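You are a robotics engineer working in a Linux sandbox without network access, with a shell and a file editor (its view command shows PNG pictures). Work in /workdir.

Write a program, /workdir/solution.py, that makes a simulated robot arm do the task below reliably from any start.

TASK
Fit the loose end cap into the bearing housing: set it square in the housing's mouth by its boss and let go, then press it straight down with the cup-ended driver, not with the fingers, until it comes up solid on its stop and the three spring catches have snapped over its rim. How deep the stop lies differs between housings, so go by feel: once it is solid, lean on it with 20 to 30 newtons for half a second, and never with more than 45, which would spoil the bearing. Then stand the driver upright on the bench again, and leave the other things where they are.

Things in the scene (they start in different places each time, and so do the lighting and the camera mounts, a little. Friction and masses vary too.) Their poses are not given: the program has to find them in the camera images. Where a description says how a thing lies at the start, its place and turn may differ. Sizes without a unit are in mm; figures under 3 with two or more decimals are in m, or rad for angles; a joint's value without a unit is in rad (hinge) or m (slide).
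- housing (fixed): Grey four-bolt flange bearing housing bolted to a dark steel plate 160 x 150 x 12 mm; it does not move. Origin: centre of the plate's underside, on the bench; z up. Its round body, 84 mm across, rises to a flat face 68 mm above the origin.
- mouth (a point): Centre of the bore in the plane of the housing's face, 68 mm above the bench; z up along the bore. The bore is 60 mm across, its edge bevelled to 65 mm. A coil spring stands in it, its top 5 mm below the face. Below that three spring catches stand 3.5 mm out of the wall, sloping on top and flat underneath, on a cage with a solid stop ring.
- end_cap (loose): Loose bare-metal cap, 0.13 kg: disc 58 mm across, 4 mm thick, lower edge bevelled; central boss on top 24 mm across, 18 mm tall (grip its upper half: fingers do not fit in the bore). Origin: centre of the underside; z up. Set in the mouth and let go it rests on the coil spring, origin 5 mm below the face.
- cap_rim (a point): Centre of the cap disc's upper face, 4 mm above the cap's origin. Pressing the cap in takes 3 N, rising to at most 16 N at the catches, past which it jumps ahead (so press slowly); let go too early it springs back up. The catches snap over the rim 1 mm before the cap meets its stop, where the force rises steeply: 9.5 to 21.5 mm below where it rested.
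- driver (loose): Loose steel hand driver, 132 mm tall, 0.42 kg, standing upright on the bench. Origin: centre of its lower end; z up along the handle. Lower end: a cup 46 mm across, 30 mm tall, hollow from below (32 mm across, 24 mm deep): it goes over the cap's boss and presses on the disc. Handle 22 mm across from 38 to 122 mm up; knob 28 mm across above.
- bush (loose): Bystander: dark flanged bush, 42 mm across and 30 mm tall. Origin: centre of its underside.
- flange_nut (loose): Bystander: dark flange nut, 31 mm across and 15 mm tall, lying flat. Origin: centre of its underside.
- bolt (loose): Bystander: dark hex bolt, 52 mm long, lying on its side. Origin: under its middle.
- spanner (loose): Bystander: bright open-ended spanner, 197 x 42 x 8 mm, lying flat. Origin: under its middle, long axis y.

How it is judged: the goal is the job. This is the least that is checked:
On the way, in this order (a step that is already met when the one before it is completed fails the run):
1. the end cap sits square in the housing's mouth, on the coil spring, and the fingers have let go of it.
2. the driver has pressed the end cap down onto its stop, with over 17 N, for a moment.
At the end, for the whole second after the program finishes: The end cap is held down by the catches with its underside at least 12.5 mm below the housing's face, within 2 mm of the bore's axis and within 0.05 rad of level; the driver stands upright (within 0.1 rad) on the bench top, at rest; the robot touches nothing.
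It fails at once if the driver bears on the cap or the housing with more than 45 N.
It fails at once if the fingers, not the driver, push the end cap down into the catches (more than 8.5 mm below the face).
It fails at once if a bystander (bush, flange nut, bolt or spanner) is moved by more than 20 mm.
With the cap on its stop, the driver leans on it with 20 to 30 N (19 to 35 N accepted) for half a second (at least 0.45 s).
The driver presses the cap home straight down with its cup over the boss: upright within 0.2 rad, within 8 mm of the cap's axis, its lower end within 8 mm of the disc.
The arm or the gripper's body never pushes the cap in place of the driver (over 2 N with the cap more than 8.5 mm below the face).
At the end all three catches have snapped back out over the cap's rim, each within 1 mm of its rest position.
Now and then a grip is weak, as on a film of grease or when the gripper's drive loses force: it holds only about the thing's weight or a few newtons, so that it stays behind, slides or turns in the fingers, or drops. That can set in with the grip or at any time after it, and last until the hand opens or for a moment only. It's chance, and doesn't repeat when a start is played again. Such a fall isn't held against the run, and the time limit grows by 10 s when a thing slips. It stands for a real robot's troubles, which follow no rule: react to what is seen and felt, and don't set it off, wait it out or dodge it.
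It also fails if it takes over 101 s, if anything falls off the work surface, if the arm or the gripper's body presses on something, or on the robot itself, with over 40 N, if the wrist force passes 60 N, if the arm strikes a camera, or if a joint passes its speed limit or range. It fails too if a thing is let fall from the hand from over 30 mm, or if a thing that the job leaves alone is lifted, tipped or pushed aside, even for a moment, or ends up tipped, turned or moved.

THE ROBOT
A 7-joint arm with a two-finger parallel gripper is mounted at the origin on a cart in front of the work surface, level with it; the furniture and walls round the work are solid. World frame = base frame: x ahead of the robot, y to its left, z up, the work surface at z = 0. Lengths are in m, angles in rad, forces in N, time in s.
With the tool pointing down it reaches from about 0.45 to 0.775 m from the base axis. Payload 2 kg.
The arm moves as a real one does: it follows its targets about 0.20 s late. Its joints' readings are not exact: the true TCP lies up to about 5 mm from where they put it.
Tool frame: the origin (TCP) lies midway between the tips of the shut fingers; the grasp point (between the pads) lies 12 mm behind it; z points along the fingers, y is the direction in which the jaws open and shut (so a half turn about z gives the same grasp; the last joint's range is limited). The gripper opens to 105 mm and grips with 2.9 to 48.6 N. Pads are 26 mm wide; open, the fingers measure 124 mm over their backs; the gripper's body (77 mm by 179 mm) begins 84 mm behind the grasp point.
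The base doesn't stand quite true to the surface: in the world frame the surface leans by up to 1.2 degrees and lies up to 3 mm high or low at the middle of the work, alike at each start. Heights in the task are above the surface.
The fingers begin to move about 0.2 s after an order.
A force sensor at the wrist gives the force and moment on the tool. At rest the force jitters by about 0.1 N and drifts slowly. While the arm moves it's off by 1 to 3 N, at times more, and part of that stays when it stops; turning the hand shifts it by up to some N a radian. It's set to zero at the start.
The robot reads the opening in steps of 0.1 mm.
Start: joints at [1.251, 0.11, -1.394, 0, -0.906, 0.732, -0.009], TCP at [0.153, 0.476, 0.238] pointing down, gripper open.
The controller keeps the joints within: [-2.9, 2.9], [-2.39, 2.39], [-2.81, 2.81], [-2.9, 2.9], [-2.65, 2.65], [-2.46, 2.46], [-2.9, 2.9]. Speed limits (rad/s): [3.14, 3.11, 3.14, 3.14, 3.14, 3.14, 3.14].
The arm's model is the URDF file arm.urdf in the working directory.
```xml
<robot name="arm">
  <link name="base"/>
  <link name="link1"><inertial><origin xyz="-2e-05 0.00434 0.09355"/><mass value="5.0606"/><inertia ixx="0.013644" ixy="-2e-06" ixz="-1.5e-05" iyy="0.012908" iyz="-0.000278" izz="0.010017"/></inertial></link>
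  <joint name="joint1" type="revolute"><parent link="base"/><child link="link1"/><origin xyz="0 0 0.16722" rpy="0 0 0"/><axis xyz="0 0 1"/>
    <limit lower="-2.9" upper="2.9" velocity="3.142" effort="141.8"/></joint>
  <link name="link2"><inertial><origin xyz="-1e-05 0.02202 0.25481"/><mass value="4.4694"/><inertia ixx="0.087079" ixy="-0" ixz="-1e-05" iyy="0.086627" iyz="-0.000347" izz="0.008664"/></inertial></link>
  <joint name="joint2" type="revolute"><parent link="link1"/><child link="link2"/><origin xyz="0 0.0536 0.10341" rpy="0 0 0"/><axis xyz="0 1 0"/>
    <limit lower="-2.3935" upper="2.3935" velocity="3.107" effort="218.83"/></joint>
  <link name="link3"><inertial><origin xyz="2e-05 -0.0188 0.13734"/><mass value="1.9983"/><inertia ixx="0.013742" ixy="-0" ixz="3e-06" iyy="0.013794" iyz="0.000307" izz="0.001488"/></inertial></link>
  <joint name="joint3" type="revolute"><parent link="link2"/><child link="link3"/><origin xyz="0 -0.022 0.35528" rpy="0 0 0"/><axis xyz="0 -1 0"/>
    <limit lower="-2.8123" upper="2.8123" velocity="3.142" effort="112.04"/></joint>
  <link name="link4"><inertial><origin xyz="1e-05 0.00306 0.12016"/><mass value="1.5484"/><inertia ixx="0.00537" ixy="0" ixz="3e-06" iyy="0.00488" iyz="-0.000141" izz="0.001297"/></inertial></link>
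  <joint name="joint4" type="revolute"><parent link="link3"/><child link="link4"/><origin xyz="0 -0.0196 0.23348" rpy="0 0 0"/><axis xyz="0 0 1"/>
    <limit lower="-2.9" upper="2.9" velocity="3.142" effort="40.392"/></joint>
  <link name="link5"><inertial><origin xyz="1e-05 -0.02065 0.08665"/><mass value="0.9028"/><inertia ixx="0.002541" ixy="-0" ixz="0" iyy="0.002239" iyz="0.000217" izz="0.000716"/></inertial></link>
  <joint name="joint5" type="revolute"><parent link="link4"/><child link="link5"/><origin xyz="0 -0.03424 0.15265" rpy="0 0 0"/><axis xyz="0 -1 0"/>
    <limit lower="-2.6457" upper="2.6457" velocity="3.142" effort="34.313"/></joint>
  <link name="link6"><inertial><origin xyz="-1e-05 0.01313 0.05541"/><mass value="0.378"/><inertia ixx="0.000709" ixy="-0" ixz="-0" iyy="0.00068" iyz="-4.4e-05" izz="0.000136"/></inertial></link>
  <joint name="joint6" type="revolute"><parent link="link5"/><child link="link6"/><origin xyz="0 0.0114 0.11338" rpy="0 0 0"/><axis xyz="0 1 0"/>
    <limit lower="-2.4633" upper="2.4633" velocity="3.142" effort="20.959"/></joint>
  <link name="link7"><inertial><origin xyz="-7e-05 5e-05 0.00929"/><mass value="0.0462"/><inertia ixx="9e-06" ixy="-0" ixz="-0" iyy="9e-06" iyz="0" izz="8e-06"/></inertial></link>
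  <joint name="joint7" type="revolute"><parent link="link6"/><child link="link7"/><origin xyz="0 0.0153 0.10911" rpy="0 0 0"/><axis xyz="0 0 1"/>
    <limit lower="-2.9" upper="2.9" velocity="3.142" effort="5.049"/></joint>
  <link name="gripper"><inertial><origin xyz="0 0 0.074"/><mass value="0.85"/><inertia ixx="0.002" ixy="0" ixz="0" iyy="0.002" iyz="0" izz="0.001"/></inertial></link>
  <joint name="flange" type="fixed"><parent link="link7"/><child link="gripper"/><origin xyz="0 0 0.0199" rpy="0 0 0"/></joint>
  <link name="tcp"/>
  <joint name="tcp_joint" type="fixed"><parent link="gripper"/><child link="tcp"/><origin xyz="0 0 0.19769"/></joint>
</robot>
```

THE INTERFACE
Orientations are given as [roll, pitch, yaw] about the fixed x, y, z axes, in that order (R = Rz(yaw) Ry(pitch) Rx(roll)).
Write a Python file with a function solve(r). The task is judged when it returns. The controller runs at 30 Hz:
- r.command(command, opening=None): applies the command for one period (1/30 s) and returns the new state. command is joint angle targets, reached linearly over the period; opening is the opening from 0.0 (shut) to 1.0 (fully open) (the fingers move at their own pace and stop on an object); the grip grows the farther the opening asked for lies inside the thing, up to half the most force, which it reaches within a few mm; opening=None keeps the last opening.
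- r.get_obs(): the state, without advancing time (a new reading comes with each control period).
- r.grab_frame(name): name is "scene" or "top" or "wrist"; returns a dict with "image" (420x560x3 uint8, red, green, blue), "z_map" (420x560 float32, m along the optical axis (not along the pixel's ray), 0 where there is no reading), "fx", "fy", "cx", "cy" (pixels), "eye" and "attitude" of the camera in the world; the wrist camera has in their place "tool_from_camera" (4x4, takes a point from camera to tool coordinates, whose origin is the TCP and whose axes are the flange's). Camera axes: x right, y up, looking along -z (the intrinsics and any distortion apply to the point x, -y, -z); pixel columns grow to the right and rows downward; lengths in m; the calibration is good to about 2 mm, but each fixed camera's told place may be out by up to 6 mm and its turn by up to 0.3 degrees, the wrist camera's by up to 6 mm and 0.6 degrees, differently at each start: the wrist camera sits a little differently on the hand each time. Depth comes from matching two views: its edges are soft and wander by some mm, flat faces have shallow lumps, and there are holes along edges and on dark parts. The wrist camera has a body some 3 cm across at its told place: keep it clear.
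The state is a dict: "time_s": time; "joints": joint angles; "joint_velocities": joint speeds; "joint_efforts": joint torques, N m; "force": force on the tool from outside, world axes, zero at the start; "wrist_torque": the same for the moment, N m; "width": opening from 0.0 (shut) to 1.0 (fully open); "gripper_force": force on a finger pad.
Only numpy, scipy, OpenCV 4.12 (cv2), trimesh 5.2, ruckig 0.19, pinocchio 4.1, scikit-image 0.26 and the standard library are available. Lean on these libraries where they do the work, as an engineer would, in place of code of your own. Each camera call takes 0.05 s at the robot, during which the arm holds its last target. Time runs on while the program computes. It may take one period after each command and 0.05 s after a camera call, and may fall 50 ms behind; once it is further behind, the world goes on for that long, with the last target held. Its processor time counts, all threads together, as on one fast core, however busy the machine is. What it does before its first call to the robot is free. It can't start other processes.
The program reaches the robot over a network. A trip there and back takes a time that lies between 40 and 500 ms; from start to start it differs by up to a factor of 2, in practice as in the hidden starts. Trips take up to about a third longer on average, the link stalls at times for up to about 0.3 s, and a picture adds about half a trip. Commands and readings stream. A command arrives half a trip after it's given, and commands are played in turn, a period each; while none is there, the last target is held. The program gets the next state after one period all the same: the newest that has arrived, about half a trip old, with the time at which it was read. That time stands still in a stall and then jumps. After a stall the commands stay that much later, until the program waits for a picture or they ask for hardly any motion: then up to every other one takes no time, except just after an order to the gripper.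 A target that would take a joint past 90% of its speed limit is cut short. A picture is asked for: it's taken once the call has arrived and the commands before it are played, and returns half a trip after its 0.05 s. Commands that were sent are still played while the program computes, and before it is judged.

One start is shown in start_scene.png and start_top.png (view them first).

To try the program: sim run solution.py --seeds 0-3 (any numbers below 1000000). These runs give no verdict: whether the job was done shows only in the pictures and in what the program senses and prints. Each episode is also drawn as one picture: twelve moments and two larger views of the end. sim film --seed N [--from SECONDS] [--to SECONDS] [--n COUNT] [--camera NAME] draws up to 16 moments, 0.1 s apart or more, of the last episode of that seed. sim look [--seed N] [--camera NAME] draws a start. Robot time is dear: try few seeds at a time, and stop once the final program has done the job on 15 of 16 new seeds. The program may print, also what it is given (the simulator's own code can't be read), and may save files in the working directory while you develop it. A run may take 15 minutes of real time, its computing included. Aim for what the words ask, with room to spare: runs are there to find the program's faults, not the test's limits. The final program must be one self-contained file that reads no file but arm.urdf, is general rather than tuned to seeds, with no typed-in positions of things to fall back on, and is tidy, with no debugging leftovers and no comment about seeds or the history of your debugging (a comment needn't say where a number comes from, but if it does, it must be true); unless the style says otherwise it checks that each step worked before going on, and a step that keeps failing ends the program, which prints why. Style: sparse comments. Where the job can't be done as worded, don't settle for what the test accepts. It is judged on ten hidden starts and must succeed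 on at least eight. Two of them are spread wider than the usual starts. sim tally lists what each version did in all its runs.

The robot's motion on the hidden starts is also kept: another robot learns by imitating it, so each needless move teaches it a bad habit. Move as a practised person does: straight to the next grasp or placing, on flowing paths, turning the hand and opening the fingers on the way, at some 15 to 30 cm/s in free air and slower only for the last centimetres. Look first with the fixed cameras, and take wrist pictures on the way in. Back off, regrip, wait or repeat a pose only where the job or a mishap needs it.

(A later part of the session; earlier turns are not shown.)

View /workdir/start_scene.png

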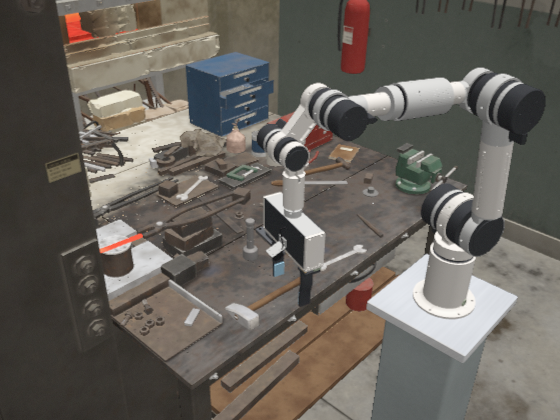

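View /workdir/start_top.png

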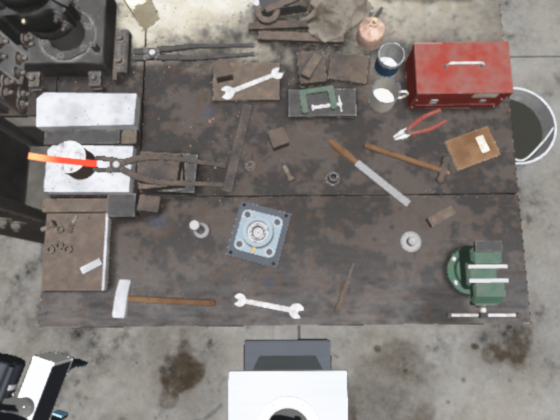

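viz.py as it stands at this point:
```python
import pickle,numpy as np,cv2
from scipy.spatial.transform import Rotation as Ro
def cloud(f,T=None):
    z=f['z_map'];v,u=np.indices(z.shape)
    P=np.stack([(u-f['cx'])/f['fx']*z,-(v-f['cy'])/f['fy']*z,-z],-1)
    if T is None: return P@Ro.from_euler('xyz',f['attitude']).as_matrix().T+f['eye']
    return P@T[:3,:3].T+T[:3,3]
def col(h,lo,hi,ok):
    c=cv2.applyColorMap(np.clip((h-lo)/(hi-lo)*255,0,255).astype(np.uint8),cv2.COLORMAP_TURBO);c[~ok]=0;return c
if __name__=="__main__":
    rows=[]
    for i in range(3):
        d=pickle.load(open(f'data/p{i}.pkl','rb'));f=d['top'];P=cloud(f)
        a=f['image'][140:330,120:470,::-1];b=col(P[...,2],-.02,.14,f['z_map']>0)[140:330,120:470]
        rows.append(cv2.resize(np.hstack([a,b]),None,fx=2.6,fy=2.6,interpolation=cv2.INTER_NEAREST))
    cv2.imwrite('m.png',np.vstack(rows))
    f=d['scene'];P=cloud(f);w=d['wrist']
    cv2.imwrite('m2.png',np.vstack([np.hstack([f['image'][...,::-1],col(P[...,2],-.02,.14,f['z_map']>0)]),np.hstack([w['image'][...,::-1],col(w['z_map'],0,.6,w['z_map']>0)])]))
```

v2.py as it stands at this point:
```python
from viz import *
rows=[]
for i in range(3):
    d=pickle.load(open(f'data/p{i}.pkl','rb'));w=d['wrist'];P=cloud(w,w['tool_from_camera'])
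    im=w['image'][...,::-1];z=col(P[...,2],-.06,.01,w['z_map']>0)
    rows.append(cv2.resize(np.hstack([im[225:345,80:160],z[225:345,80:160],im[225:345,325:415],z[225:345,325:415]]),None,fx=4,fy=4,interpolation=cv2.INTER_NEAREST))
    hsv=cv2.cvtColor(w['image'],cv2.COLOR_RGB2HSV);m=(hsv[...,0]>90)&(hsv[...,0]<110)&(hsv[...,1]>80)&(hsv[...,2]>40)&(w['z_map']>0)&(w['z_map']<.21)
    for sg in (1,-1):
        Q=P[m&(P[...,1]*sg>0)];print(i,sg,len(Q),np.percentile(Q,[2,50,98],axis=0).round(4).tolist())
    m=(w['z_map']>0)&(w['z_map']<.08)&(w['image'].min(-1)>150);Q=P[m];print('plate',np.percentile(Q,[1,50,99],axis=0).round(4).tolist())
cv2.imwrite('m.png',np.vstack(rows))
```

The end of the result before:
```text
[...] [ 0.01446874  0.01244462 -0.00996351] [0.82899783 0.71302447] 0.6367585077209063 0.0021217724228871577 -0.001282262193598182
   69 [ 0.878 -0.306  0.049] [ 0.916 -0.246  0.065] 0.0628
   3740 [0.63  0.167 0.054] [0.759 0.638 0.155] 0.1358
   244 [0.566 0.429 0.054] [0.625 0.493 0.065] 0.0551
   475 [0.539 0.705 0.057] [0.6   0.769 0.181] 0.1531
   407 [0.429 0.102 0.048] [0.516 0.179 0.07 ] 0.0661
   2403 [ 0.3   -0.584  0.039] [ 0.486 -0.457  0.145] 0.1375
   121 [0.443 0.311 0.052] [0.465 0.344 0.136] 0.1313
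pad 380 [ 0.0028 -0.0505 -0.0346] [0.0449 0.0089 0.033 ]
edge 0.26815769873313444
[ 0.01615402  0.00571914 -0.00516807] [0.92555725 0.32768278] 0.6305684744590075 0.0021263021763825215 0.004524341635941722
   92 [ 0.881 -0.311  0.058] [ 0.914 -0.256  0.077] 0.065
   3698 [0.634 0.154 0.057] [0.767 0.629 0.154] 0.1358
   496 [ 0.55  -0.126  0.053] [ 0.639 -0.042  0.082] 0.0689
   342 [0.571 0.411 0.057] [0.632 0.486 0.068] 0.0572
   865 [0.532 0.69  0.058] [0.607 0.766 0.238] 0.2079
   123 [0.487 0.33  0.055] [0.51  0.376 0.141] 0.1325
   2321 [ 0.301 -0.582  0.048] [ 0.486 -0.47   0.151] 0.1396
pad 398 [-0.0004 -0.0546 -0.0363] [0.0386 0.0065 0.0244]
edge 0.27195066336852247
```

```bash
cd /workdir; cat > base.py <<'E'
"""Seat the end cap in the bearing housing and press it home with the driver."""
import cv2
import numpy as np
import pinocchio as pin
from scipy import ndimage
from scipy.optimize import least_squares
from scipy.spatial.transform import Rotation

DT = 1 / 30
UP = np.array([0.0, 0.0, 1.0])

FACE_Z, BODY_R, BEVEL_R = 0.068, 0.042, 0.0325
DISC_R, DISC_Z, BOSS_R, BOSS_Z = 0.029, 0.004, 0.012, 0.022
DRIVER_Z, KNOB_R, HANDLE_R, CUP_R, CUP_Z = 0.132, 0.014, 0.011, 0.023, 0.030
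STROKE = 0.105


class Failure(Exception):
    pass


def transform(T, points):
    return points @ T[:3, :3].T + T[:3, 3]


def rigid(R, p):
    T = np.eye(4)
    T[:3, :3], T[:3, 3] = R, p
    return T


def hand_rotation(yaw):
    """Fingers down, wrist camera on the side that yaw points to."""
    return Rotation.from_euler("xyz", [0, np.pi, yaw]).as_matrix()


class View:
    """A picture together with the pose of its camera."""

    def __init__(self, frame, pose):
        self.image, self.depth = frame["image"], frame["z_map"]
        self.focal = np.array([frame["fx"], -frame["fy"]])
        self.centre = np.array([frame["cx"], frame["cy"]])
        self.pose = pose
        self.valid = self.depth > 0
        v, u = np.indices(self.depth.shape, dtype=np.float32)
        self.local = np.dstack([(u - frame["cx"]) / frame["fx"], (frame["cy"] - v) / frame["fy"],
                                -np.ones_like(u)]) * self.depth[..., None]

    @property
    def points(self):
        return transform(self.pose, self.local)

    def project(self, points):
        p = transform(np.linalg.inv(self.pose), points)
        return (p[..., :2] / -p[..., 2:] * self.focal + self.centre).astype(np.float32)

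    def sample(self, layer, points):
        uv = self.project(points)
        return cv2.remap(layer, uv[..., 0], uv[..., 1], cv2.INTER_LINEAR)


def fixed_view(frame):
    return View(frame, rigid(Rotation.from_euler("xyz", frame["attitude"]).as_matrix(), frame["eye"]))


def fit_plane(points, tolerances):
    A, keep = np.c_[points[:, :2], np.ones(len(points))], np.ones(len(points), bool)
    for tolerance in tolerances:
        plane = np.linalg.lstsq(A[keep], points[keep, 2], rcond=None)[0]
        keep = abs(A @ plane - points[:, 2]) < tolerance
    return plane


def bench_frame(view):
    """Pose of a frame near the base whose z = 0 plane is the bench top."""
    p = view.points[::2, ::2][view.valid[::2, ::2]]
    reach = np.hypot(p[:, 0], p[:, 1])
    p = p[(reach > 0.4) & (reach < 0.85) & (p[:, 0] > abs(p[:, 1])) & (abs(p[:, 2]) < 0.03)]
    a, b, c = fit_plane(p, (0.012, 0.008, 0.005, 0.004, 0.004))
    return rigid(Rotation.from_rotvec([b, -a, 0]).as_matrix(), [0, 0, c])


class Survey:
    """Plan view of the bench from the top camera."""

    CELL = 0.003
    ORIGIN = np.array([0.2, -0.7])
    SHAPE = (260, 467)

    def __init__(self, view):
        self.view = view
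        self.xy = np.moveaxis(np.indices(self.SHAPE), 0, -1) * self.CELL + self.ORIGIN
        reach = np.linalg.norm(self.xy, axis=-1)
        self.reachable = (reach > 0.36) & (reach < 0.82) & (self.xy[..., 0] > 0.3)
        points = view.points
        nearest = ndimage.distance_transform_edt(~view.valid, return_distances=False, return_indices=True)
        self.height = points[..., 2][tuple(nearest)].astype(np.float32)
        self.grey = cv2.cvtColor(view.image, cv2.COLOR_RGB2GRAY).astype(np.float32)
        raised = points[view.valid & (points[..., 2] > 0.008)]
        self.raised = raised[np.hypot(raised[:, 0], raised[:, 1]) < 1.0]

    def plan(self, layer, z):
        return self.view.sample(layer, np.dstack([self.xy, np.full(self.SHAPE, z)]))

    def band(self, layer, inner, outer):
        """Mean of layer over a ring round each cell."""
        n = int(outer / self.CELL) + 1
        r = np.hypot(*np.mgrid[-n:n + 1, -n:n + 1]) * self.CELL
        kernel = ((r >= inner) & (r <= outer)).astype(np.float32)
        return cv2.filter2D(layer.astype(np.float32), -1, kernel / kernel.sum())

    def best(self, score, least, name):
        score = ndimage.gaussian_filter(score, 1.0) * self.reachable
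        cell = np.unravel_index(score.argmax(), self.SHAPE)
        self.last = score
        if score[cell] < least:
            raise Failure(f"the {name} is not to be seen")
        return self.xy[cell].copy()

    def housing(self):
        h = self.plan(self.height, FACE_Z)
        face = self.band(abs(h - FACE_Z) < 0.012, 0.030, 0.040)
        return self.best(face * self.band(h < 0.055, 0.050, 0.075), 0.5, "housing")

    def driver(self):
        h = self.plan(self.height, DRIVER_Z)
        knob = self.band(abs(h - DRIVER_Z) < 0.015, 0, 0.013)
        return self.best(knob * self.band(h < 0.11, 0.021, 0.04) ** 4, 0.4, "driver")

    def cap(self, housing):
        h, grey = self.plan(self.height, 0.01), np.log(self.plan(self.grey, DISC_Z) + 10)
        grey = ndimage.gaussian_filter(grey, 0.7)
        steps = []
        for angle in np.arange(16) * np.pi / 8:
            way = np.array([np.cos(angle), np.sin(angle)]) / self.CELL
            inside, outside = (np.roll(grey, np.rint(-r * way).astype(int), (0, 1)) for r in (0.023, 0.035))
            steps.append(inside - outside)
        disc = np.clip(np.sort(steps, axis=0)[2:8].mean(0) / 0.4, 0, 1.5)
        boss = self.band(h, 0, 0.009) - self.band(h, 0.020, 0.028)
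        low = self.band(h, 0, 0.028) < 0.028
        clear = np.linalg.norm(self.xy - housing, axis=-1) > 0.06
        return self.best(disc * np.clip(boss / 0.010, 0, 1) * low * clear, 0.15, "end cap")


class Arm:
    """Streams hand poses, given in the bench frame, to the robot."""

    def __init__(self, r):
        self.r = r
        self.model = pin.buildModelFromUrdf("arm.urdf")
        self.data = self.model.createData()
        self.tcp = self.model.getFrameId("tcp")
        self.state = r.get_obs()
        self.q = np.array(self.state["joints"])
        self.posture = self.q.copy()
        self.gap = STROKE

    def set_bench(self, bench):
        self.bench = bench
        T = self.pose(self.q)
        self.position, self.yaw = T[:3, 3], np.arctan2(-T[1, 0], -T[0, 0])
        self.lean = pin.log3(T[:3, :3] @ hand_rotation(self.yaw).T)

    def pose(self, q=None):
        pin.framesForwardKinematics(self.model, self.data, np.array(self.state["joints"]) if q is None else q)
        return np.linalg.solve(self.bench, self.data.oMf[self.tcp].homogeneous)

    def inverse(self, target):
        goal, q = self.bench @ target, self.q.copy()
        for i in range(4):
            J = pin.computeFrameJacobian(self.model, self.data, q, self.tcp, pin.LOCAL_WORLD_ALIGNED)
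            now = pin.updateFramePlacement(self.model, self.data, self.tcp)
            error = np.r_[goal[:3, 3] - now.translation, pin.log3(goal[:3, :3] @ now.rotation.T)]
            pull = np.zeros(7)
            if i == 0:
                pull[4:6] = (self.posture - q)[4:6] * min(0.03, 10 * np.linalg.norm(error[:3]))
            q += pull + J.T @ np.linalg.solve(J @ J.T + 1e-6 * np.eye(6), error - J @ pull)
        return q

    def step(self, position=None, yaw=None):
        if position is not None:
            self.position = np.array(position)
            self.yaw = self.yaw if yaw is None else yaw
            self.q = self.inverse(rigid(pin.exp3(self.lean) @ hand_rotation(self.yaw), self.position))
        self.state = self.r.command(self.q, self.gap / STROKE)

    def hold(self, seconds):
        for _ in range(round(seconds / DT)):
            self.step()

    def move(self, waypoints, yaw=None, speed=0.28, blend=0.06):
        path = timed_path([self.position, *waypoints], speed, blend)
        start, lean = self.yaw, self.lean
        turn = 0 if yaw is None else yaw - start
        for i, point in enumerate(path):
            s = min(1, (i + 1) / (0.85 * len(path)))
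            s = s * s * (3 - 2 * s)
            self.lean = lean * (1 - s)
            self.step(point, start + s * turn)


def timed_path(corners, speed, blend, accel=0.7):
    """Positions, one per period, along the corners with the bends rounded."""
    corners = np.array(corners, float)
    corners = corners[np.r_[True, np.linalg.norm(np.diff(corners, axis=0), axis=1) > 1e-5]]
    if len(corners) == 1:
        return corners
    knots, t = [corners[:1]], np.linspace(0, 1, 40)[:, None]
    for i, (a, b, c) in enumerate(zip(corners, corners[1:], corners[2:])):
        before = b + (a - b) * min(blend / np.linalg.norm(a - b), 0.9 if i == 0 else 0.49)
        after = b + (c - b) * min(blend / np.linalg.norm(c - b), 0.9 if i == len(corners) - 3 else 0.49)
        knots.append((1 - t) ** 2 * before + 2 * t * (1 - t) * b + t ** 2 * after)
    knots = np.vstack([*knots, corners[-1:]])
    along = np.r_[0, np.cumsum(np.linalg.norm(np.diff(knots, axis=0), axis=1))]
    s, ds = np.linspace(0, along[-1], 10 + int(along[-1] / 0.003), retstep=True)
    points = np.column_stack([np.interp(s, along, k) for k in knots.T])
    bend = np.linalg.norm(np.diff(points, 2, axis=0), axis=1) / ds ** 2
    limit = np.r_[0, np.minimum(speed ** 2, 1.5 * accel / (bend + 1e-6)), 0]
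    v = np.sqrt((limit + 2 * accel * abs(s - s[:, None])).min(axis=1))
    times = np.r_[0, np.cumsum(2 * ds / (v[1:] + v[:-1]))]
    ticks = np.arange(-3, times[-1] / DT + 4) * DT
    path = np.column_stack([np.interp(ticks, times, k) for k in points.T])
    return ndimage.convolve1d(path, np.array([1, 2, 3, 4, 3, 2, 1]) / 16, axis=0, mode="nearest")[1:]
E
cat > rec.py <<'E'

import pickle as _pk, os as _os
class _Rec:
    def __init__(s,r): s.r=r; s.log=[]; s.frames=[]; s.op=1
    def get_obs(s): return s.r.get_obs()
    def command(s,q,opening=None):
        st=s.r.command(q,opening); s.log.append((np.array(q),opening,st)); return st
    def grab_frame(s,n):
        f=s.r.grab_frame(n); s.frames.append((n,f,s.r.get_obs(),len(s.log))); return f
_solve=solve
def solve(r):
    rec=_Rec(r)
    try: _solve(rec)
    finally:
        name="data/r_%d.pkl"%(int(abs(rec.frames[0][1]["eye"][0])*1e6)%100000)
        _pk.dump((rec.log,rec.frames),open(name,"wb")); print("saved",name)
E
cat > t2.py <<'E'
from base import *
import pickle,time
for i in range(3):
    d=pickle.load(open(f'data/p{i}.pkl','rb'));t=time.process_time();v=fixed_view(d['top']);B=bench_frame(v);v.pose=np.linalg.solve(B,v.pose)
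    s=Survey(v)
    def rep(p):
        far=np.linalg.norm(s.xy-p,axis=-1)>.04;return p,s.last.max().round(2),s.last[far].max().round(2)
    h=s.housing();print(rep(h),rep(s.driver()),rep(s.cap(h)),time.process_time()-t)
E
python t2.py
cat > ex1.py <<'E'
def solve(r):
    a=Arm(r); v=fixed_view(r.grab_frame("top")); B=bench_frame(v); v.pose=np.linalg.solve(B,v.pose); a.set_bench(B)
    s=Survey(v); h=s.housing(); d=s.driver(); c=s.cap(h); print(h,d,c,a.yaw,a.lean)
    az=lambda p:np.arctan2(p[1],p[0])
    for p,z,g in ((c,.09,.105),(h,.125,.05),(d,.17,.06)):
        a.gap=g
        w=[[*a.position[:2],.22]] if a.position[2]<.2 else [[.46*np.cos(.5),.46*np.sin(.5),.23]]
        a.move(w+[[*p,.22],[*p,z]],az(p))
        a.hold(.2); r.grab_frame("wrist"); a.hold(.6); r.grab_frame("wrist")
E
cat base.py ex1.py rec.py > dev.py; sim run dev.py --seeds 4-5
```

```text
(array([0.512, 0.08 ]), np.float32(0.84), np.float32(0.18)) (array([0.443, 0.287]), np.float32(0.59), np.float32(0.33)) (array([ 0.536, -0.25 ]), np.float32(0.57), np.float32(0.22)) 0.13749621899999998
(array([0.473, 0.14 ]), np.float32(0.73), np.float32(0.15)) (array([0.458, 0.323]), np.float32(0.64), np.float32(0.39)) (array([ 0.476, -0.31 ]), np.float32(0.66), np.float32(0.31)) 0.10979599500000004
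(array([ 0.593, -0.082]), np.float32(0.84), np.float32(0.17)) (array([0.5  , 0.338]), np.float32(0.66), np.float32(0.35)) (array([ 0.533, -0.229]), np.float32(0.89), np.float32(0.26)) 0.11387951600000012
seed 4: ran (14.02 s, 0.14 s of it while the program computed)
  peaks (forces smoothed over 0.04 s; joint_speed as a share of its limit): {'wrist_N': 1.18, 'joint_speed': 0.2}
  printed:
    [ 0.548 -0.022] [0.521 0.323] [ 0.536 -0.262] 1.2600887042515927 [-9.78870981e-03  1.56764513e-02 -8.42071098e-05]
    saved data/r_31986.pkl
seed 5: ran (11.84 s, 0.11 s of it while the program computed)
  peaks (forces smoothed over 0.04 s; joint_speed as a share of its limit): {'wrist_N': 1.07, 'joint_speed': 0.2}
  printed:
    [ 0.488 -0.007] [ 0.479 -0.232] [0.509 0.209] 1.2601218455908245 [-0.00886373  0.01946914 -0.00011389]
    saved data/r_4821.pkl
seed 4 drawn, picture: /workdir/pics/film_5_4.png
seed 5 drawn, picture: /workdir/pics/film_5_5.png
2 run
```

```bash
cd /workdir; cat > v3.py <<'E'
from viz import *
import sys
rows=[]
for n in sys.argv[1:]:
    log,fr=pickle.load(open(f'data/r_{n}.pkl','rb'))
    for nm,f,st,i in fr: print(nm,i,round(st['time_s'],3),round(log[i-1][2]['time_s'],3),np.abs(st['joints']-log[max(i-1,0)][0]).max().round(5),np.abs(st['joint_velocities']).max().round(4),st['force'].round(2),st['width'])
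    F=[f for nm,f,st,i in fr if nm=='wrist'][1::2]
    rows.append(np.hstack([f['image'][...,::-1] for f in F]));rows.append(np.hstack([col(f['z_map'],.17,.37,f['z_map']>0) for f in F]))
cv2.imwrite('m.png',np.vstack(rows))
E
python v3.py 31986 4821
```

View /workdir/m.png

View /workdir/pics/film_5_4.png

```text
top 0 0.15 12.467 0.00035 0.0027 [ 0.05 -0.02  0.1 ] 0.9994295493439819
wrist 129 4.892 4.592 0.00125 0.018 [0.24 0.56 0.1 ] 0.9994295493439819
wrist 147 5.717 5.492 0.00092 0.004 [0.24 0.4  0.14] 0.9994295493439819
wrist 219 8.325 8.1 0.00142 0.0087 [0.1  0.6  0.12] 0.4761171325347024
wrist 237 9.133 8.925 0.00061 0.0022 [0.18 0.32 0.1 ] 0.4761171325347024
wrist 312 11.867 11.625 0.00117 0.0095 [0.06 0.1  0.19] 0.5718957976801673
wrist 330 12.667 12.467 0.00017 0.0039 [0.1  0.26 0.09] 0.5718957976801673
top 0 0.117 10.3 0.00043 0.0022 [ 0.05  0.02 -0.07] 0.9994295493439819
wrist 87 3.308 3.133 0.00187 0.0127 [ 0.07 -0.19  0.3 ] 0.9994295493439819
wrist 105 4.117 3.925 0.00074 0.0029 [ 0.19 -0.21 -0.02] 0.9994295493439819
wrist 175 6.633 6.442 0.00171 0.0107 [ 0.41 -0.01 -0.  ] 0.4761171325347024
wrist 193 7.442 7.242 2e-05 0.0033 [ 0.25 -0.24  0.07] 0.4761171325347024
wrist 255 9.7 9.492 0.00124 0.0073 [ 0.45 -0.14  0.17] 0.5718957976801673
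wrist 273 10.492 10.3 0.0002 0.0046 [ 0.32 -0.12  0.04] 0.5718957976801673
```

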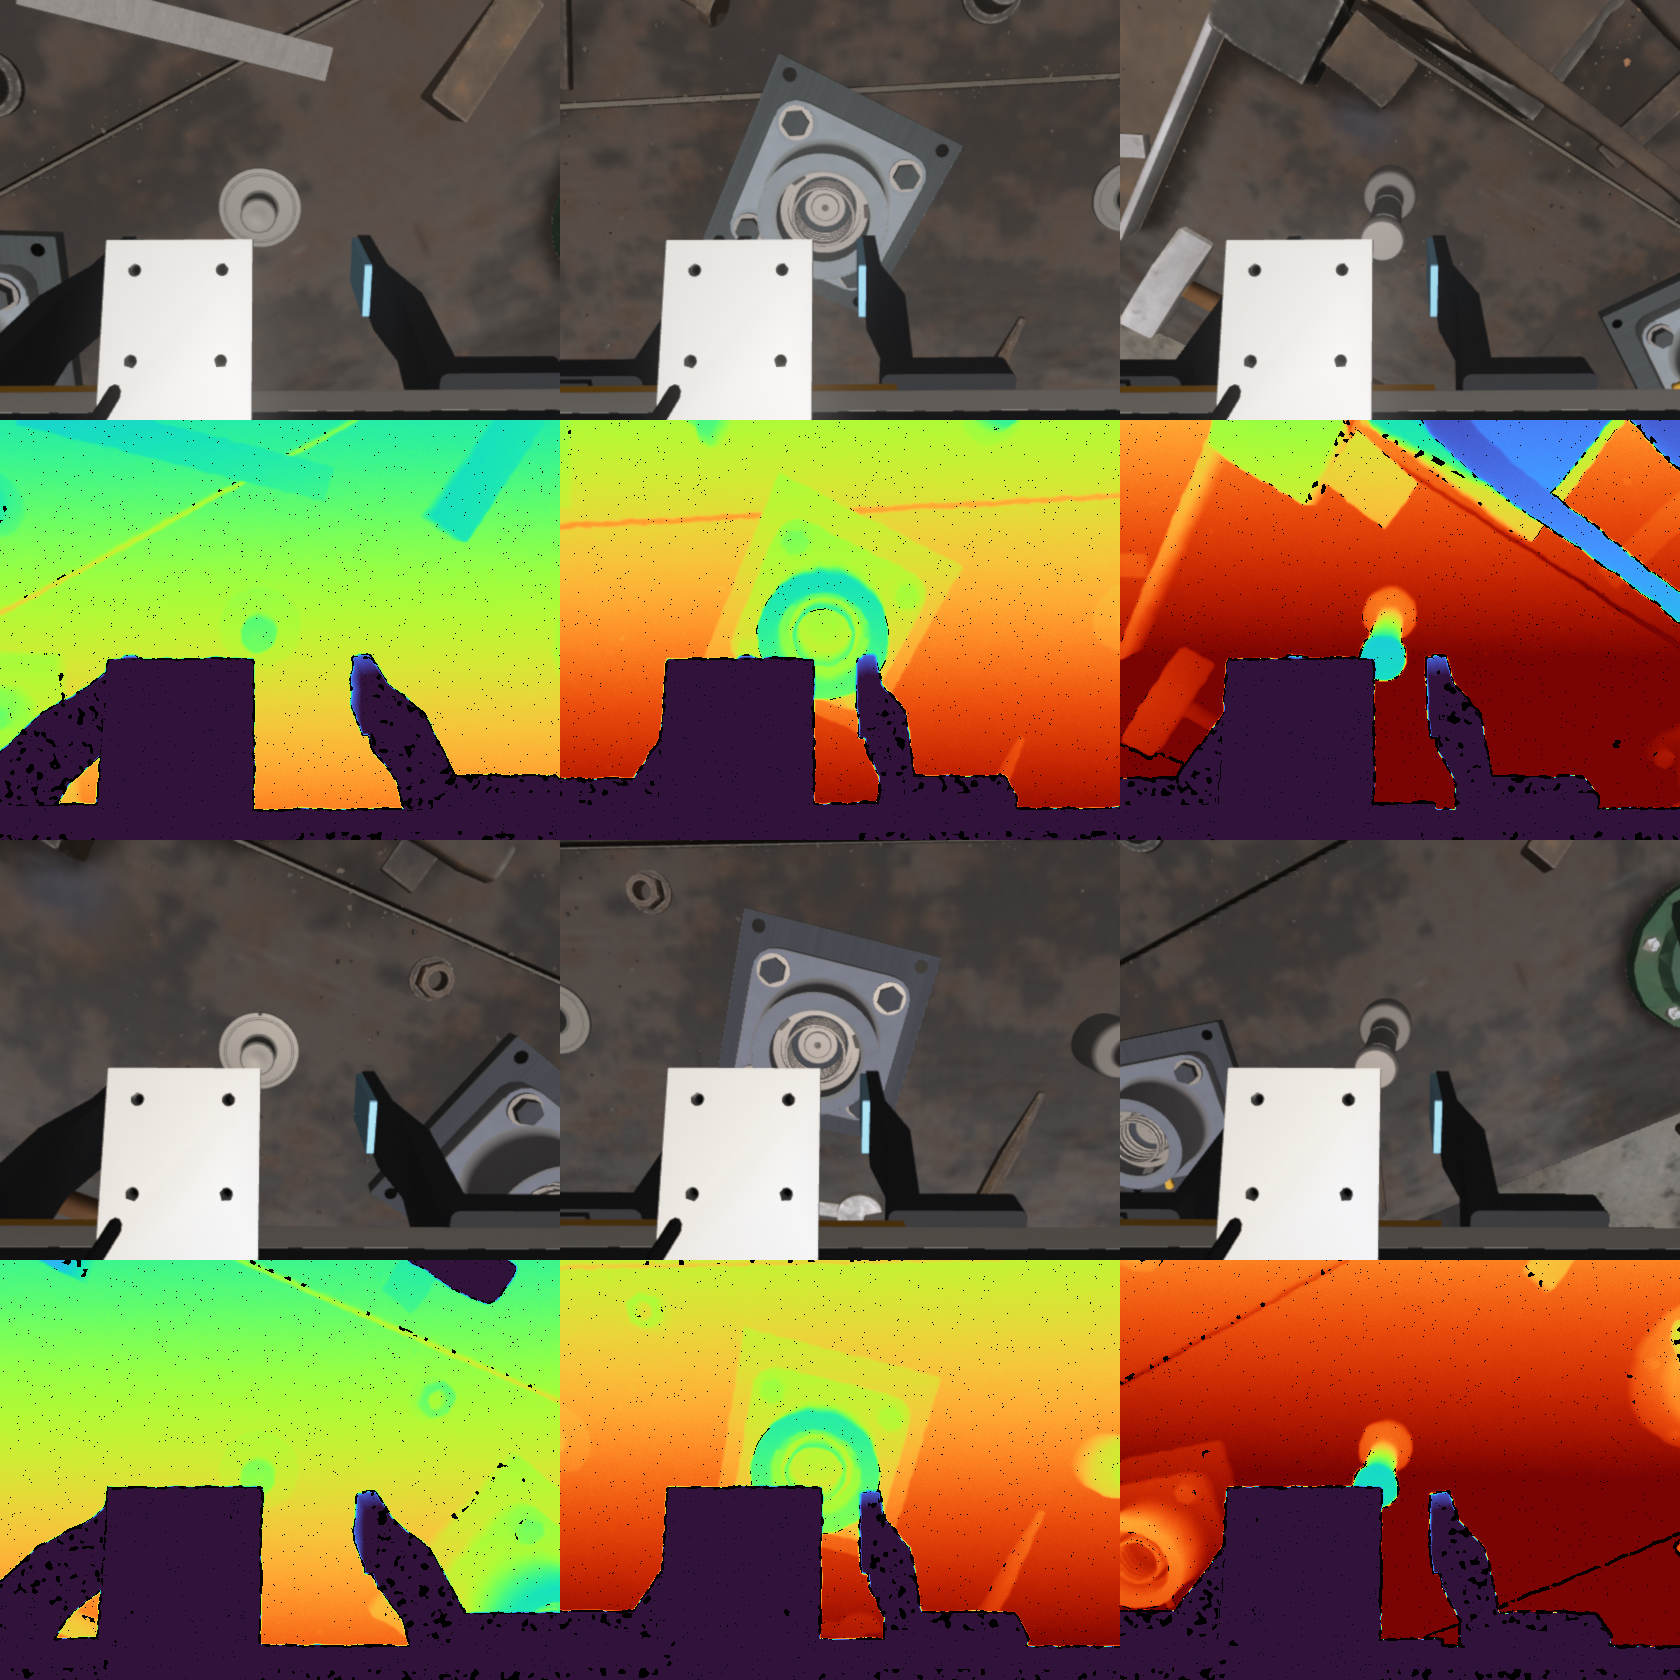

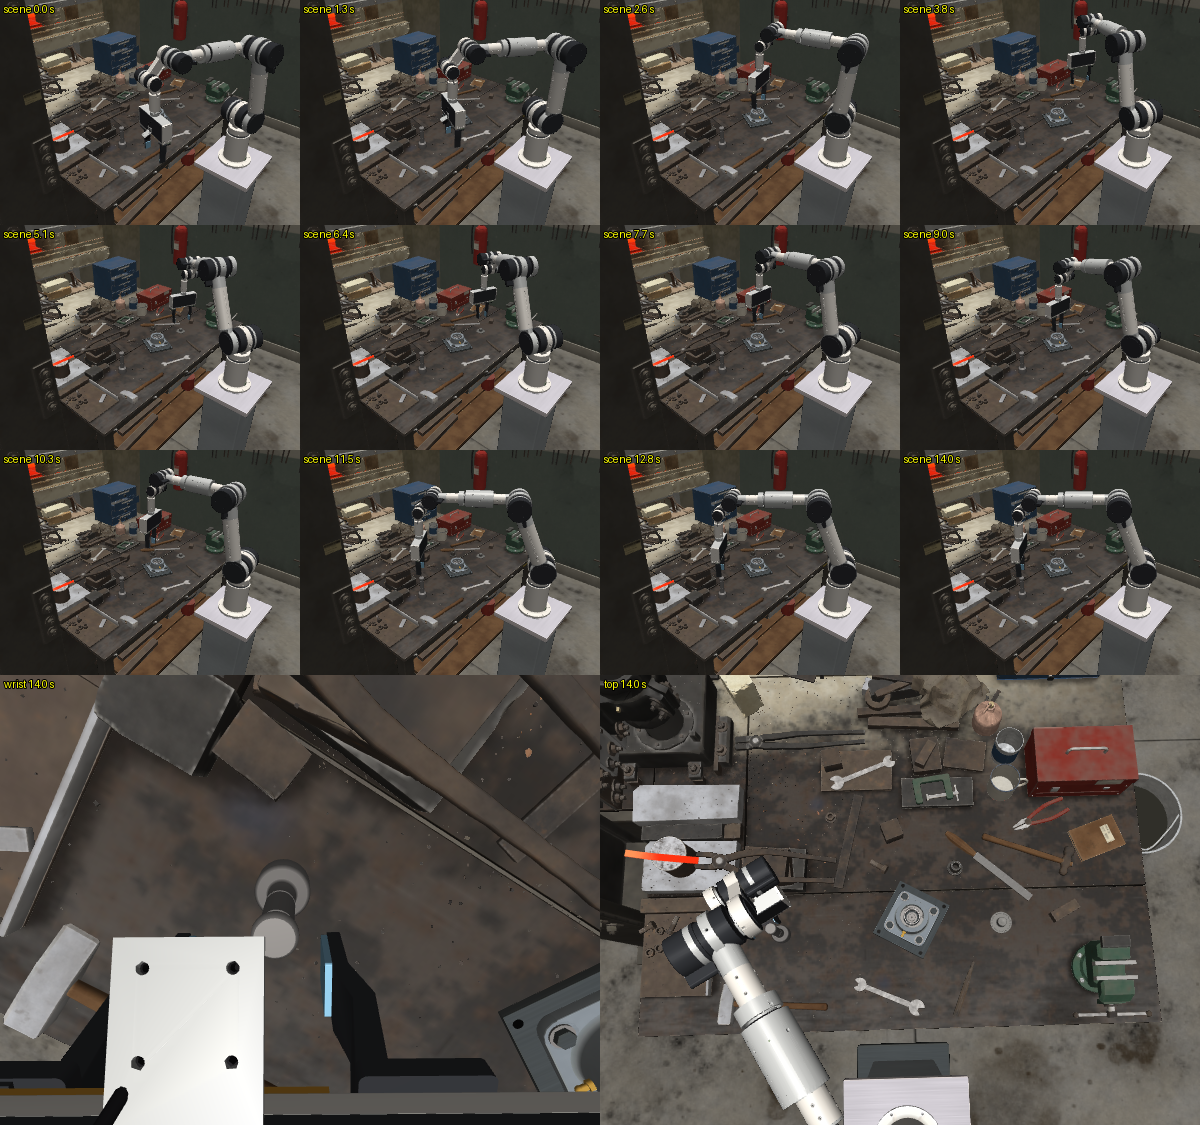

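```bash
cd /workdir; cat > fine.py <<'E'
PAD_THICKNESS, PAD_LENGTH = 0.003, 0.034


def pad_error(view, gap):
    """How far the pad's bright upper end is seen from where it is; view is posed in the tool frame."""
    expected = np.array([0, -(gap + PAD_THICKNESS) / 2, -PAD_LENGTH])
    points, rgb = view.points, view.image.astype(np.float32)
    near = view.valid & (abs(points - expected) < [0.026, 0.012, 0.012]).all(-1)
    blue = np.where(near & (rgb[..., 2] > 1.15 * rgb[..., 0]), rgb[..., 2], 0)
    if np.count_nonzero(blue) < 200:
        return None
    bright = np.sort(blue[blue > 0])[-100]
    labels, _ = ndimage.label((rgb[..., 2] > 0.8 * bright) & ndimage.binary_closing(blue > 0, iterations=2))
    strip = labels == np.bincount(labels[labels > 0]).argmax()
    z = np.median(points[strip & near][:, 2])
    v, u = np.nonzero(strip)
    flat = view.cast(np.c_[u, v], z)
    low, high = np.percentile(flat, [2, 98], axis=0)
    if not 0.021 < high[0] - low[0] < 0.029:
        return None
    return np.r_[(low[0] + high[0]) / 2, np.median(flat[:, 1]), z] - expected


def find_level(view, guess, inner, outer, spread, rise=0.008):
    """Centre of a flat ring (or disc) near guess, from depth alone."""
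    cell, n = 0.001, round((outer + spread + 0.008) / 0.001)
    offsets = np.moveaxis(np.mgrid[-n:n + 1, -n:n + 1], 0, -1) * cell
    r = np.linalg.norm(offsets, axis=-1)
    ring = (r >= inner) & (r <= outer)
    kernel = (ring * 1.0 - ((r > outer) & (r < outer + 0.006))).astype(np.float32)
    points = view.points[view.valid & ~view.hand]
    points = points[(abs(points - guess) < [n * cell, n * cell, rise]).all(-1)]
    if len(points) < 100:
        return None
    counts, edges = np.histogram(points[:, 2], np.arange(-rise, rise + 0.002, 0.001) + guess[2])
    z = edges[np.convolve(counts, [1, 2, 1], "same").argmax()] + 0.0005
    z = np.median(points[abs(points[:, 2] - z) < 0.002, 2])
    grid = np.dstack([offsets + guess[:2], np.full(r.shape, z)])
    height = view.sample(view.height, grid)
    vote = (abs(height - z) < 0.0025) * 1.0 - (height < z - 0.0025)
    score = cv2.filter2D(vote.astype(np.float32), -1, kernel, borderType=cv2.BORDER_CONSTANT)
    cell = np.unravel_index(np.where(r <= spread, score, -np.inf).argmax(), r.shape)
    cover = cv2.filter2D((vote > 0).astype(np.float32), -1, ring.astype(np.float32) / ring.sum())[cell]
    return grid[cell] if cover > 0.2 else None


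def fit_circle(view, centre, radii, window=0.003):
    """Refine centre from the colour edges of concentric level circles; also gives the share of arc found."""
    angles = np.linspace(0, 2 * np.pi, 120, endpoint=False)
    ways = np.c_[np.cos(angles), np.sin(angles), 0 * angles]
    colour = view.image.astype(np.float32)
    steps = np.arange(-window - 0.002, window + 0.0021, 0.00025)
    centre, strength = np.array(centre), []
    for radius in radii:
        rays = centre + ways[:, None] * (radius + steps)[:, None]
        slope = ndimage.gaussian_filter1d(view.sample(colour, rays), 1.6, axis=1, order=1)
        seen = view.sample(view.hand.astype(np.float32), rays).max(1) == 0
        strength.append(np.linalg.norm(slope, axis=-1) * seen[:, None])
    strength, ways = np.vstack(strength), np.tile(ways, (len(radii), 1))
    shifts = np.mgrid[-window:window + 1e-6:0.00025, -window:window + 1e-6:0.00025].reshape(2, -1).T
    shifts = shifts[np.linalg.norm(shifts, axis=1) <= window]
    index = np.rint((shifts @ ways[:, :2].T - steps[0]) / 0.00025).astype(int)
    shift = shifts[np.sqrt(strength)[np.arange(len(ways)), index].sum(1).argmax()]
    close = strength * (abs(steps - (ways[:, :2] @ shift)[:, None]) < 0.001)
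    found = close.max(1) > 1.5
    if found.sum() < 15:
        return centre, 0.0
    offsets, ways = steps[close.argmax(1)][found], ways[found, :2]
    fit = least_squares(lambda s: (ways @ s - offsets) * 1000, shift, loss="cauchy", f_scale=0.3)
    global LAST; LAST=(np.median(fit.fun).round(2),np.median(abs(fit.fun)).round(2))
    return centre + np.r_[fit.x, 0], np.count_nonzero(abs(fit.fun) < 0.6) / len(found)
E
python - <<'E'
s=open('base.py').read()
s=s.replace('''    def sample(self''','''    def cast(self, uv, z):
        rays = np.c_[(uv - self.centre) / self.focal, -np.ones(len(uv))] @ self.pose[:3, :3].T
        return self.pose[:3, 3] + rays * (z - self.pose[2, 3]) / rays[:, 2:]

    def sample(self''')
open('base.py','w').write(s)
E
cat > t3.py <<'E'
exec(open('base.py').read());exec(open('fine.py').read())
import pickle,time
class R:
    def get_obs(s): return {'joints':np.zeros(7)}
for i in range(3):
    w=pickle.load(open(f'data/p{i}.pkl','rb'))['wrist'];print(pad_error(View(w,w['tool_from_camera']),.105)*1000)
tiles=[]
def tile(v,c,radii):
    g=np.moveaxis(np.mgrid[250:-250:-1,250:-250:-1],0,-1)*.0002+c[:2]
    im=np.ascontiguousarray(v.sample(v.image,np.dstack([g,np.full((500,500),c[2])]))[...,::-1])
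    for r in radii:
        for a in range(0,360,15): cv2.ellipse(im,(250,250),(round(r/.0002),)*2,0,a,a+4,(0,0,255),1)
    return im
for n in ('31986','4821'):
    log,fr=pickle.load(open(f'data/r_{n}.pkl','rb'));a=Arm(R());v=fixed_view(fr[0][1]);B=bench_frame(v);a.bench=B
    row=[]
    for k,(nm,f,st,i) in enumerate(fr[1:]):
        M=f['tool_from_camera'].copy();e=pad_error(View(f,M),st['width']*.105)
        if k==0:e0=e
        M[:3,3]-=e0;T=a.pose(st['joints']);v=View(f,T@M)
        v.hand=ndimage.binary_dilation(v.valid&(transform(M,v.local)[...,2]<.002),iterations=3)
        v.height=np.where(v.valid&~v.hand,v.points[...,2],np.nan).astype(np.float32)
        p=T[:3,3];t=time.process_time()
        P=v.points[v.valid&~v.hand];P=P[abs(P[:,2])<.012][::7];pl=fit_plane(P,(.006,.003,.002,.0015))
        print(n,k,'pad',None if e is None else (e*1000).round(1),'plane',np.degrees(pl[:2]).round(2),(pl@[*p[:2],1]*1000).round(1))
        if k<2:
            c=find_level(v,np.r_[p[:2],BOSS_Z],0,BOSS_R,.015);o=[fit_circle(v,c-UP*.018,[DISC_R]),LAST,fit_circle(v,c,[BOSS_R]),LAST];rr=[DISC_R]
        elif k<4:
            c=find_level(v,np.r_[p[:2],FACE_Z],BEVEL_R,BODY_R,.015);o=[fit_circle(v,c,[BEVEL_R]),LAST,fit_circle(v,c,[BODY_R]),LAST];rr=[BEVEL_R,BODY_R]
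        else:
            c=find_level(v,np.r_[p[:2],DRIVER_Z],0,KNOB_R,.015);o=[fit_circle(v,c,[KNOB_R]),LAST,fit_circle(v,c-UP*.102,[CUP_R]),LAST];rr=[KNOB_R]
        print('    ',(c*1000).round(1),(o[0][0]*1000).round(1),round(o[0][1],2),o[1],(o[2][0]*1000).round(1),round(o[2][1],2),o[3],round(time.process_time()-t,3))
        if k%2: row.append(tile(v,o[0][0],rr))
    tiles.append(np.hstack(row))
cv2.imwrite('m.png',np.vstack(tiles))
E
python t3.py | sed 's/np.float64//g'
```

View /workdir/m.png

```text
[ 4.95892656 -1.31779098  0.60054132]
[ 2.72502891  3.54164675 -0.86641927]
[ 0.12762708 -0.6265138  -2.49844237]
31986 0 pad [-1.  -0.6  5. ] plane [-0.26  0.21] 5.4
     [ 538.8 -264.6   27.2] [ 537.3 -264.1    9.2] 0.88 ((0.14), (0.14)) [ 537.5 -264.3   27.2] 0.83 ((-0.06), (0.14)) 0.051
31986 1 pad [-1.  -0.6  4.9] plane [-0.35  0.26] 6.1
     [ 537.8 -264.5   27.9] [ 536.7 -263.8    9.9] 0.88 ((0.12), (0.12)) [ 536.9 -264.1   27.9] 0.82 ((-0.06), (0.13)) 0.052
31986 2 pad [-0.1 -0.6  4.8] plane [-0.42  0.01] 4.9
     [551.3 -27.   72.7] [549.1 -29.1  72.7] 0.34 ((0.11), (0.36)) [551.  -26.6  72.7] 0.61 ((-0.02), (0.12)) 0.07
31986 3 pad [-0.1 -0.6  4.8] plane [-0.44  0.03] 5.5
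     [551.  -26.7  73.4] [549.  -29.   73.4] 0.28 ((0.1), (0.47)) [550.8 -26.5  73.4] 0.6 ((0.0), (0.13)) 0.07
31986 4 pad [-0.5 -0.5  4.8] plane [-0.39 -0.32] 4.3
     [521.5 315.7 136.5] [519.6 318.4 136.5] 0.49 ((0.11), (0.22)) [518.1 316.9  34.5] 0.53 ((0.29), (0.31)) 0.049
31986 5 pad [-0.5 -0.5  4.9] plane [-0.39 -0.32] 4.8
     [521.  317.9 137. ] [518.6 317.8 137. ] 0.53 ((0.12), (0.24)) [517.9 316.8  35. ] 0.55 ((0.21), (0.26)) 0.054
4821 0 pad [-3.3 -2.   2.5] plane [-0.38 -0.25] -4.2
     [505.3 208.7  17.6] [ 5.037e+02  2.085e+02 -4.000e-01] 0.77 ((0.15), (0.15)) [503.  208.4  17.6] 0.53 ((0.19), (0.33)) 0.048
4821 1 pad [-3.3 -2.   2.6] plane [-0.42 -0.27] -3.5
     [505.1 207.7  18.4] [5.034e+02 2.083e+02 4.000e-01] 0.76 ((0.16), (0.16)) [503.8 208.4  18.4] 0.42 ((0.08), (0.32)) 0.047
4821 2 pad [-3.6 -1.9  2.7] plane [-0.46 -0.1 ] -4.1
     [489.3  -4.1  63.7] [486.4  -3.9  63.7] 0.32 ((0.44), (0.48)) [488.7  -4.5  63.7] 0.52 ((0.01), (0.12)) 0.043
4821 3 pad [-3.5 -1.9  2.5] plane [-0.47 -0.11] -3.5
     [489.   -4.   64.2] [486.2  -4.4  64.2] 0.32 ((0.34), (0.38)) [488.6  -4.6  64.2] 0.51 ((0.02), (0.11)) 0.043
4821 4 pad [-3.7 -1.9  2.6] plane [-0.44  0.06] -3.9
     [ 479.4 -230.6  128.1] [ 476.5 -229.2  128.1] 0.42 ((0.17), (0.23)) [ 479.9 -233.6   26.1] 0.52 ((-0.01), (0.56)) 0.04
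4821 5 pad [-3.7 -1.9  2.5] plane [-0.46  0.07] -3.4
     [ 478.  -231.9  128.5] [ 477.2 -228.7  128.5] 0.44 ((0.13), (0.2)) [ 479.6 -232.8   26.5] 0.57 ((-0.02), (0.44)) 0.036
```

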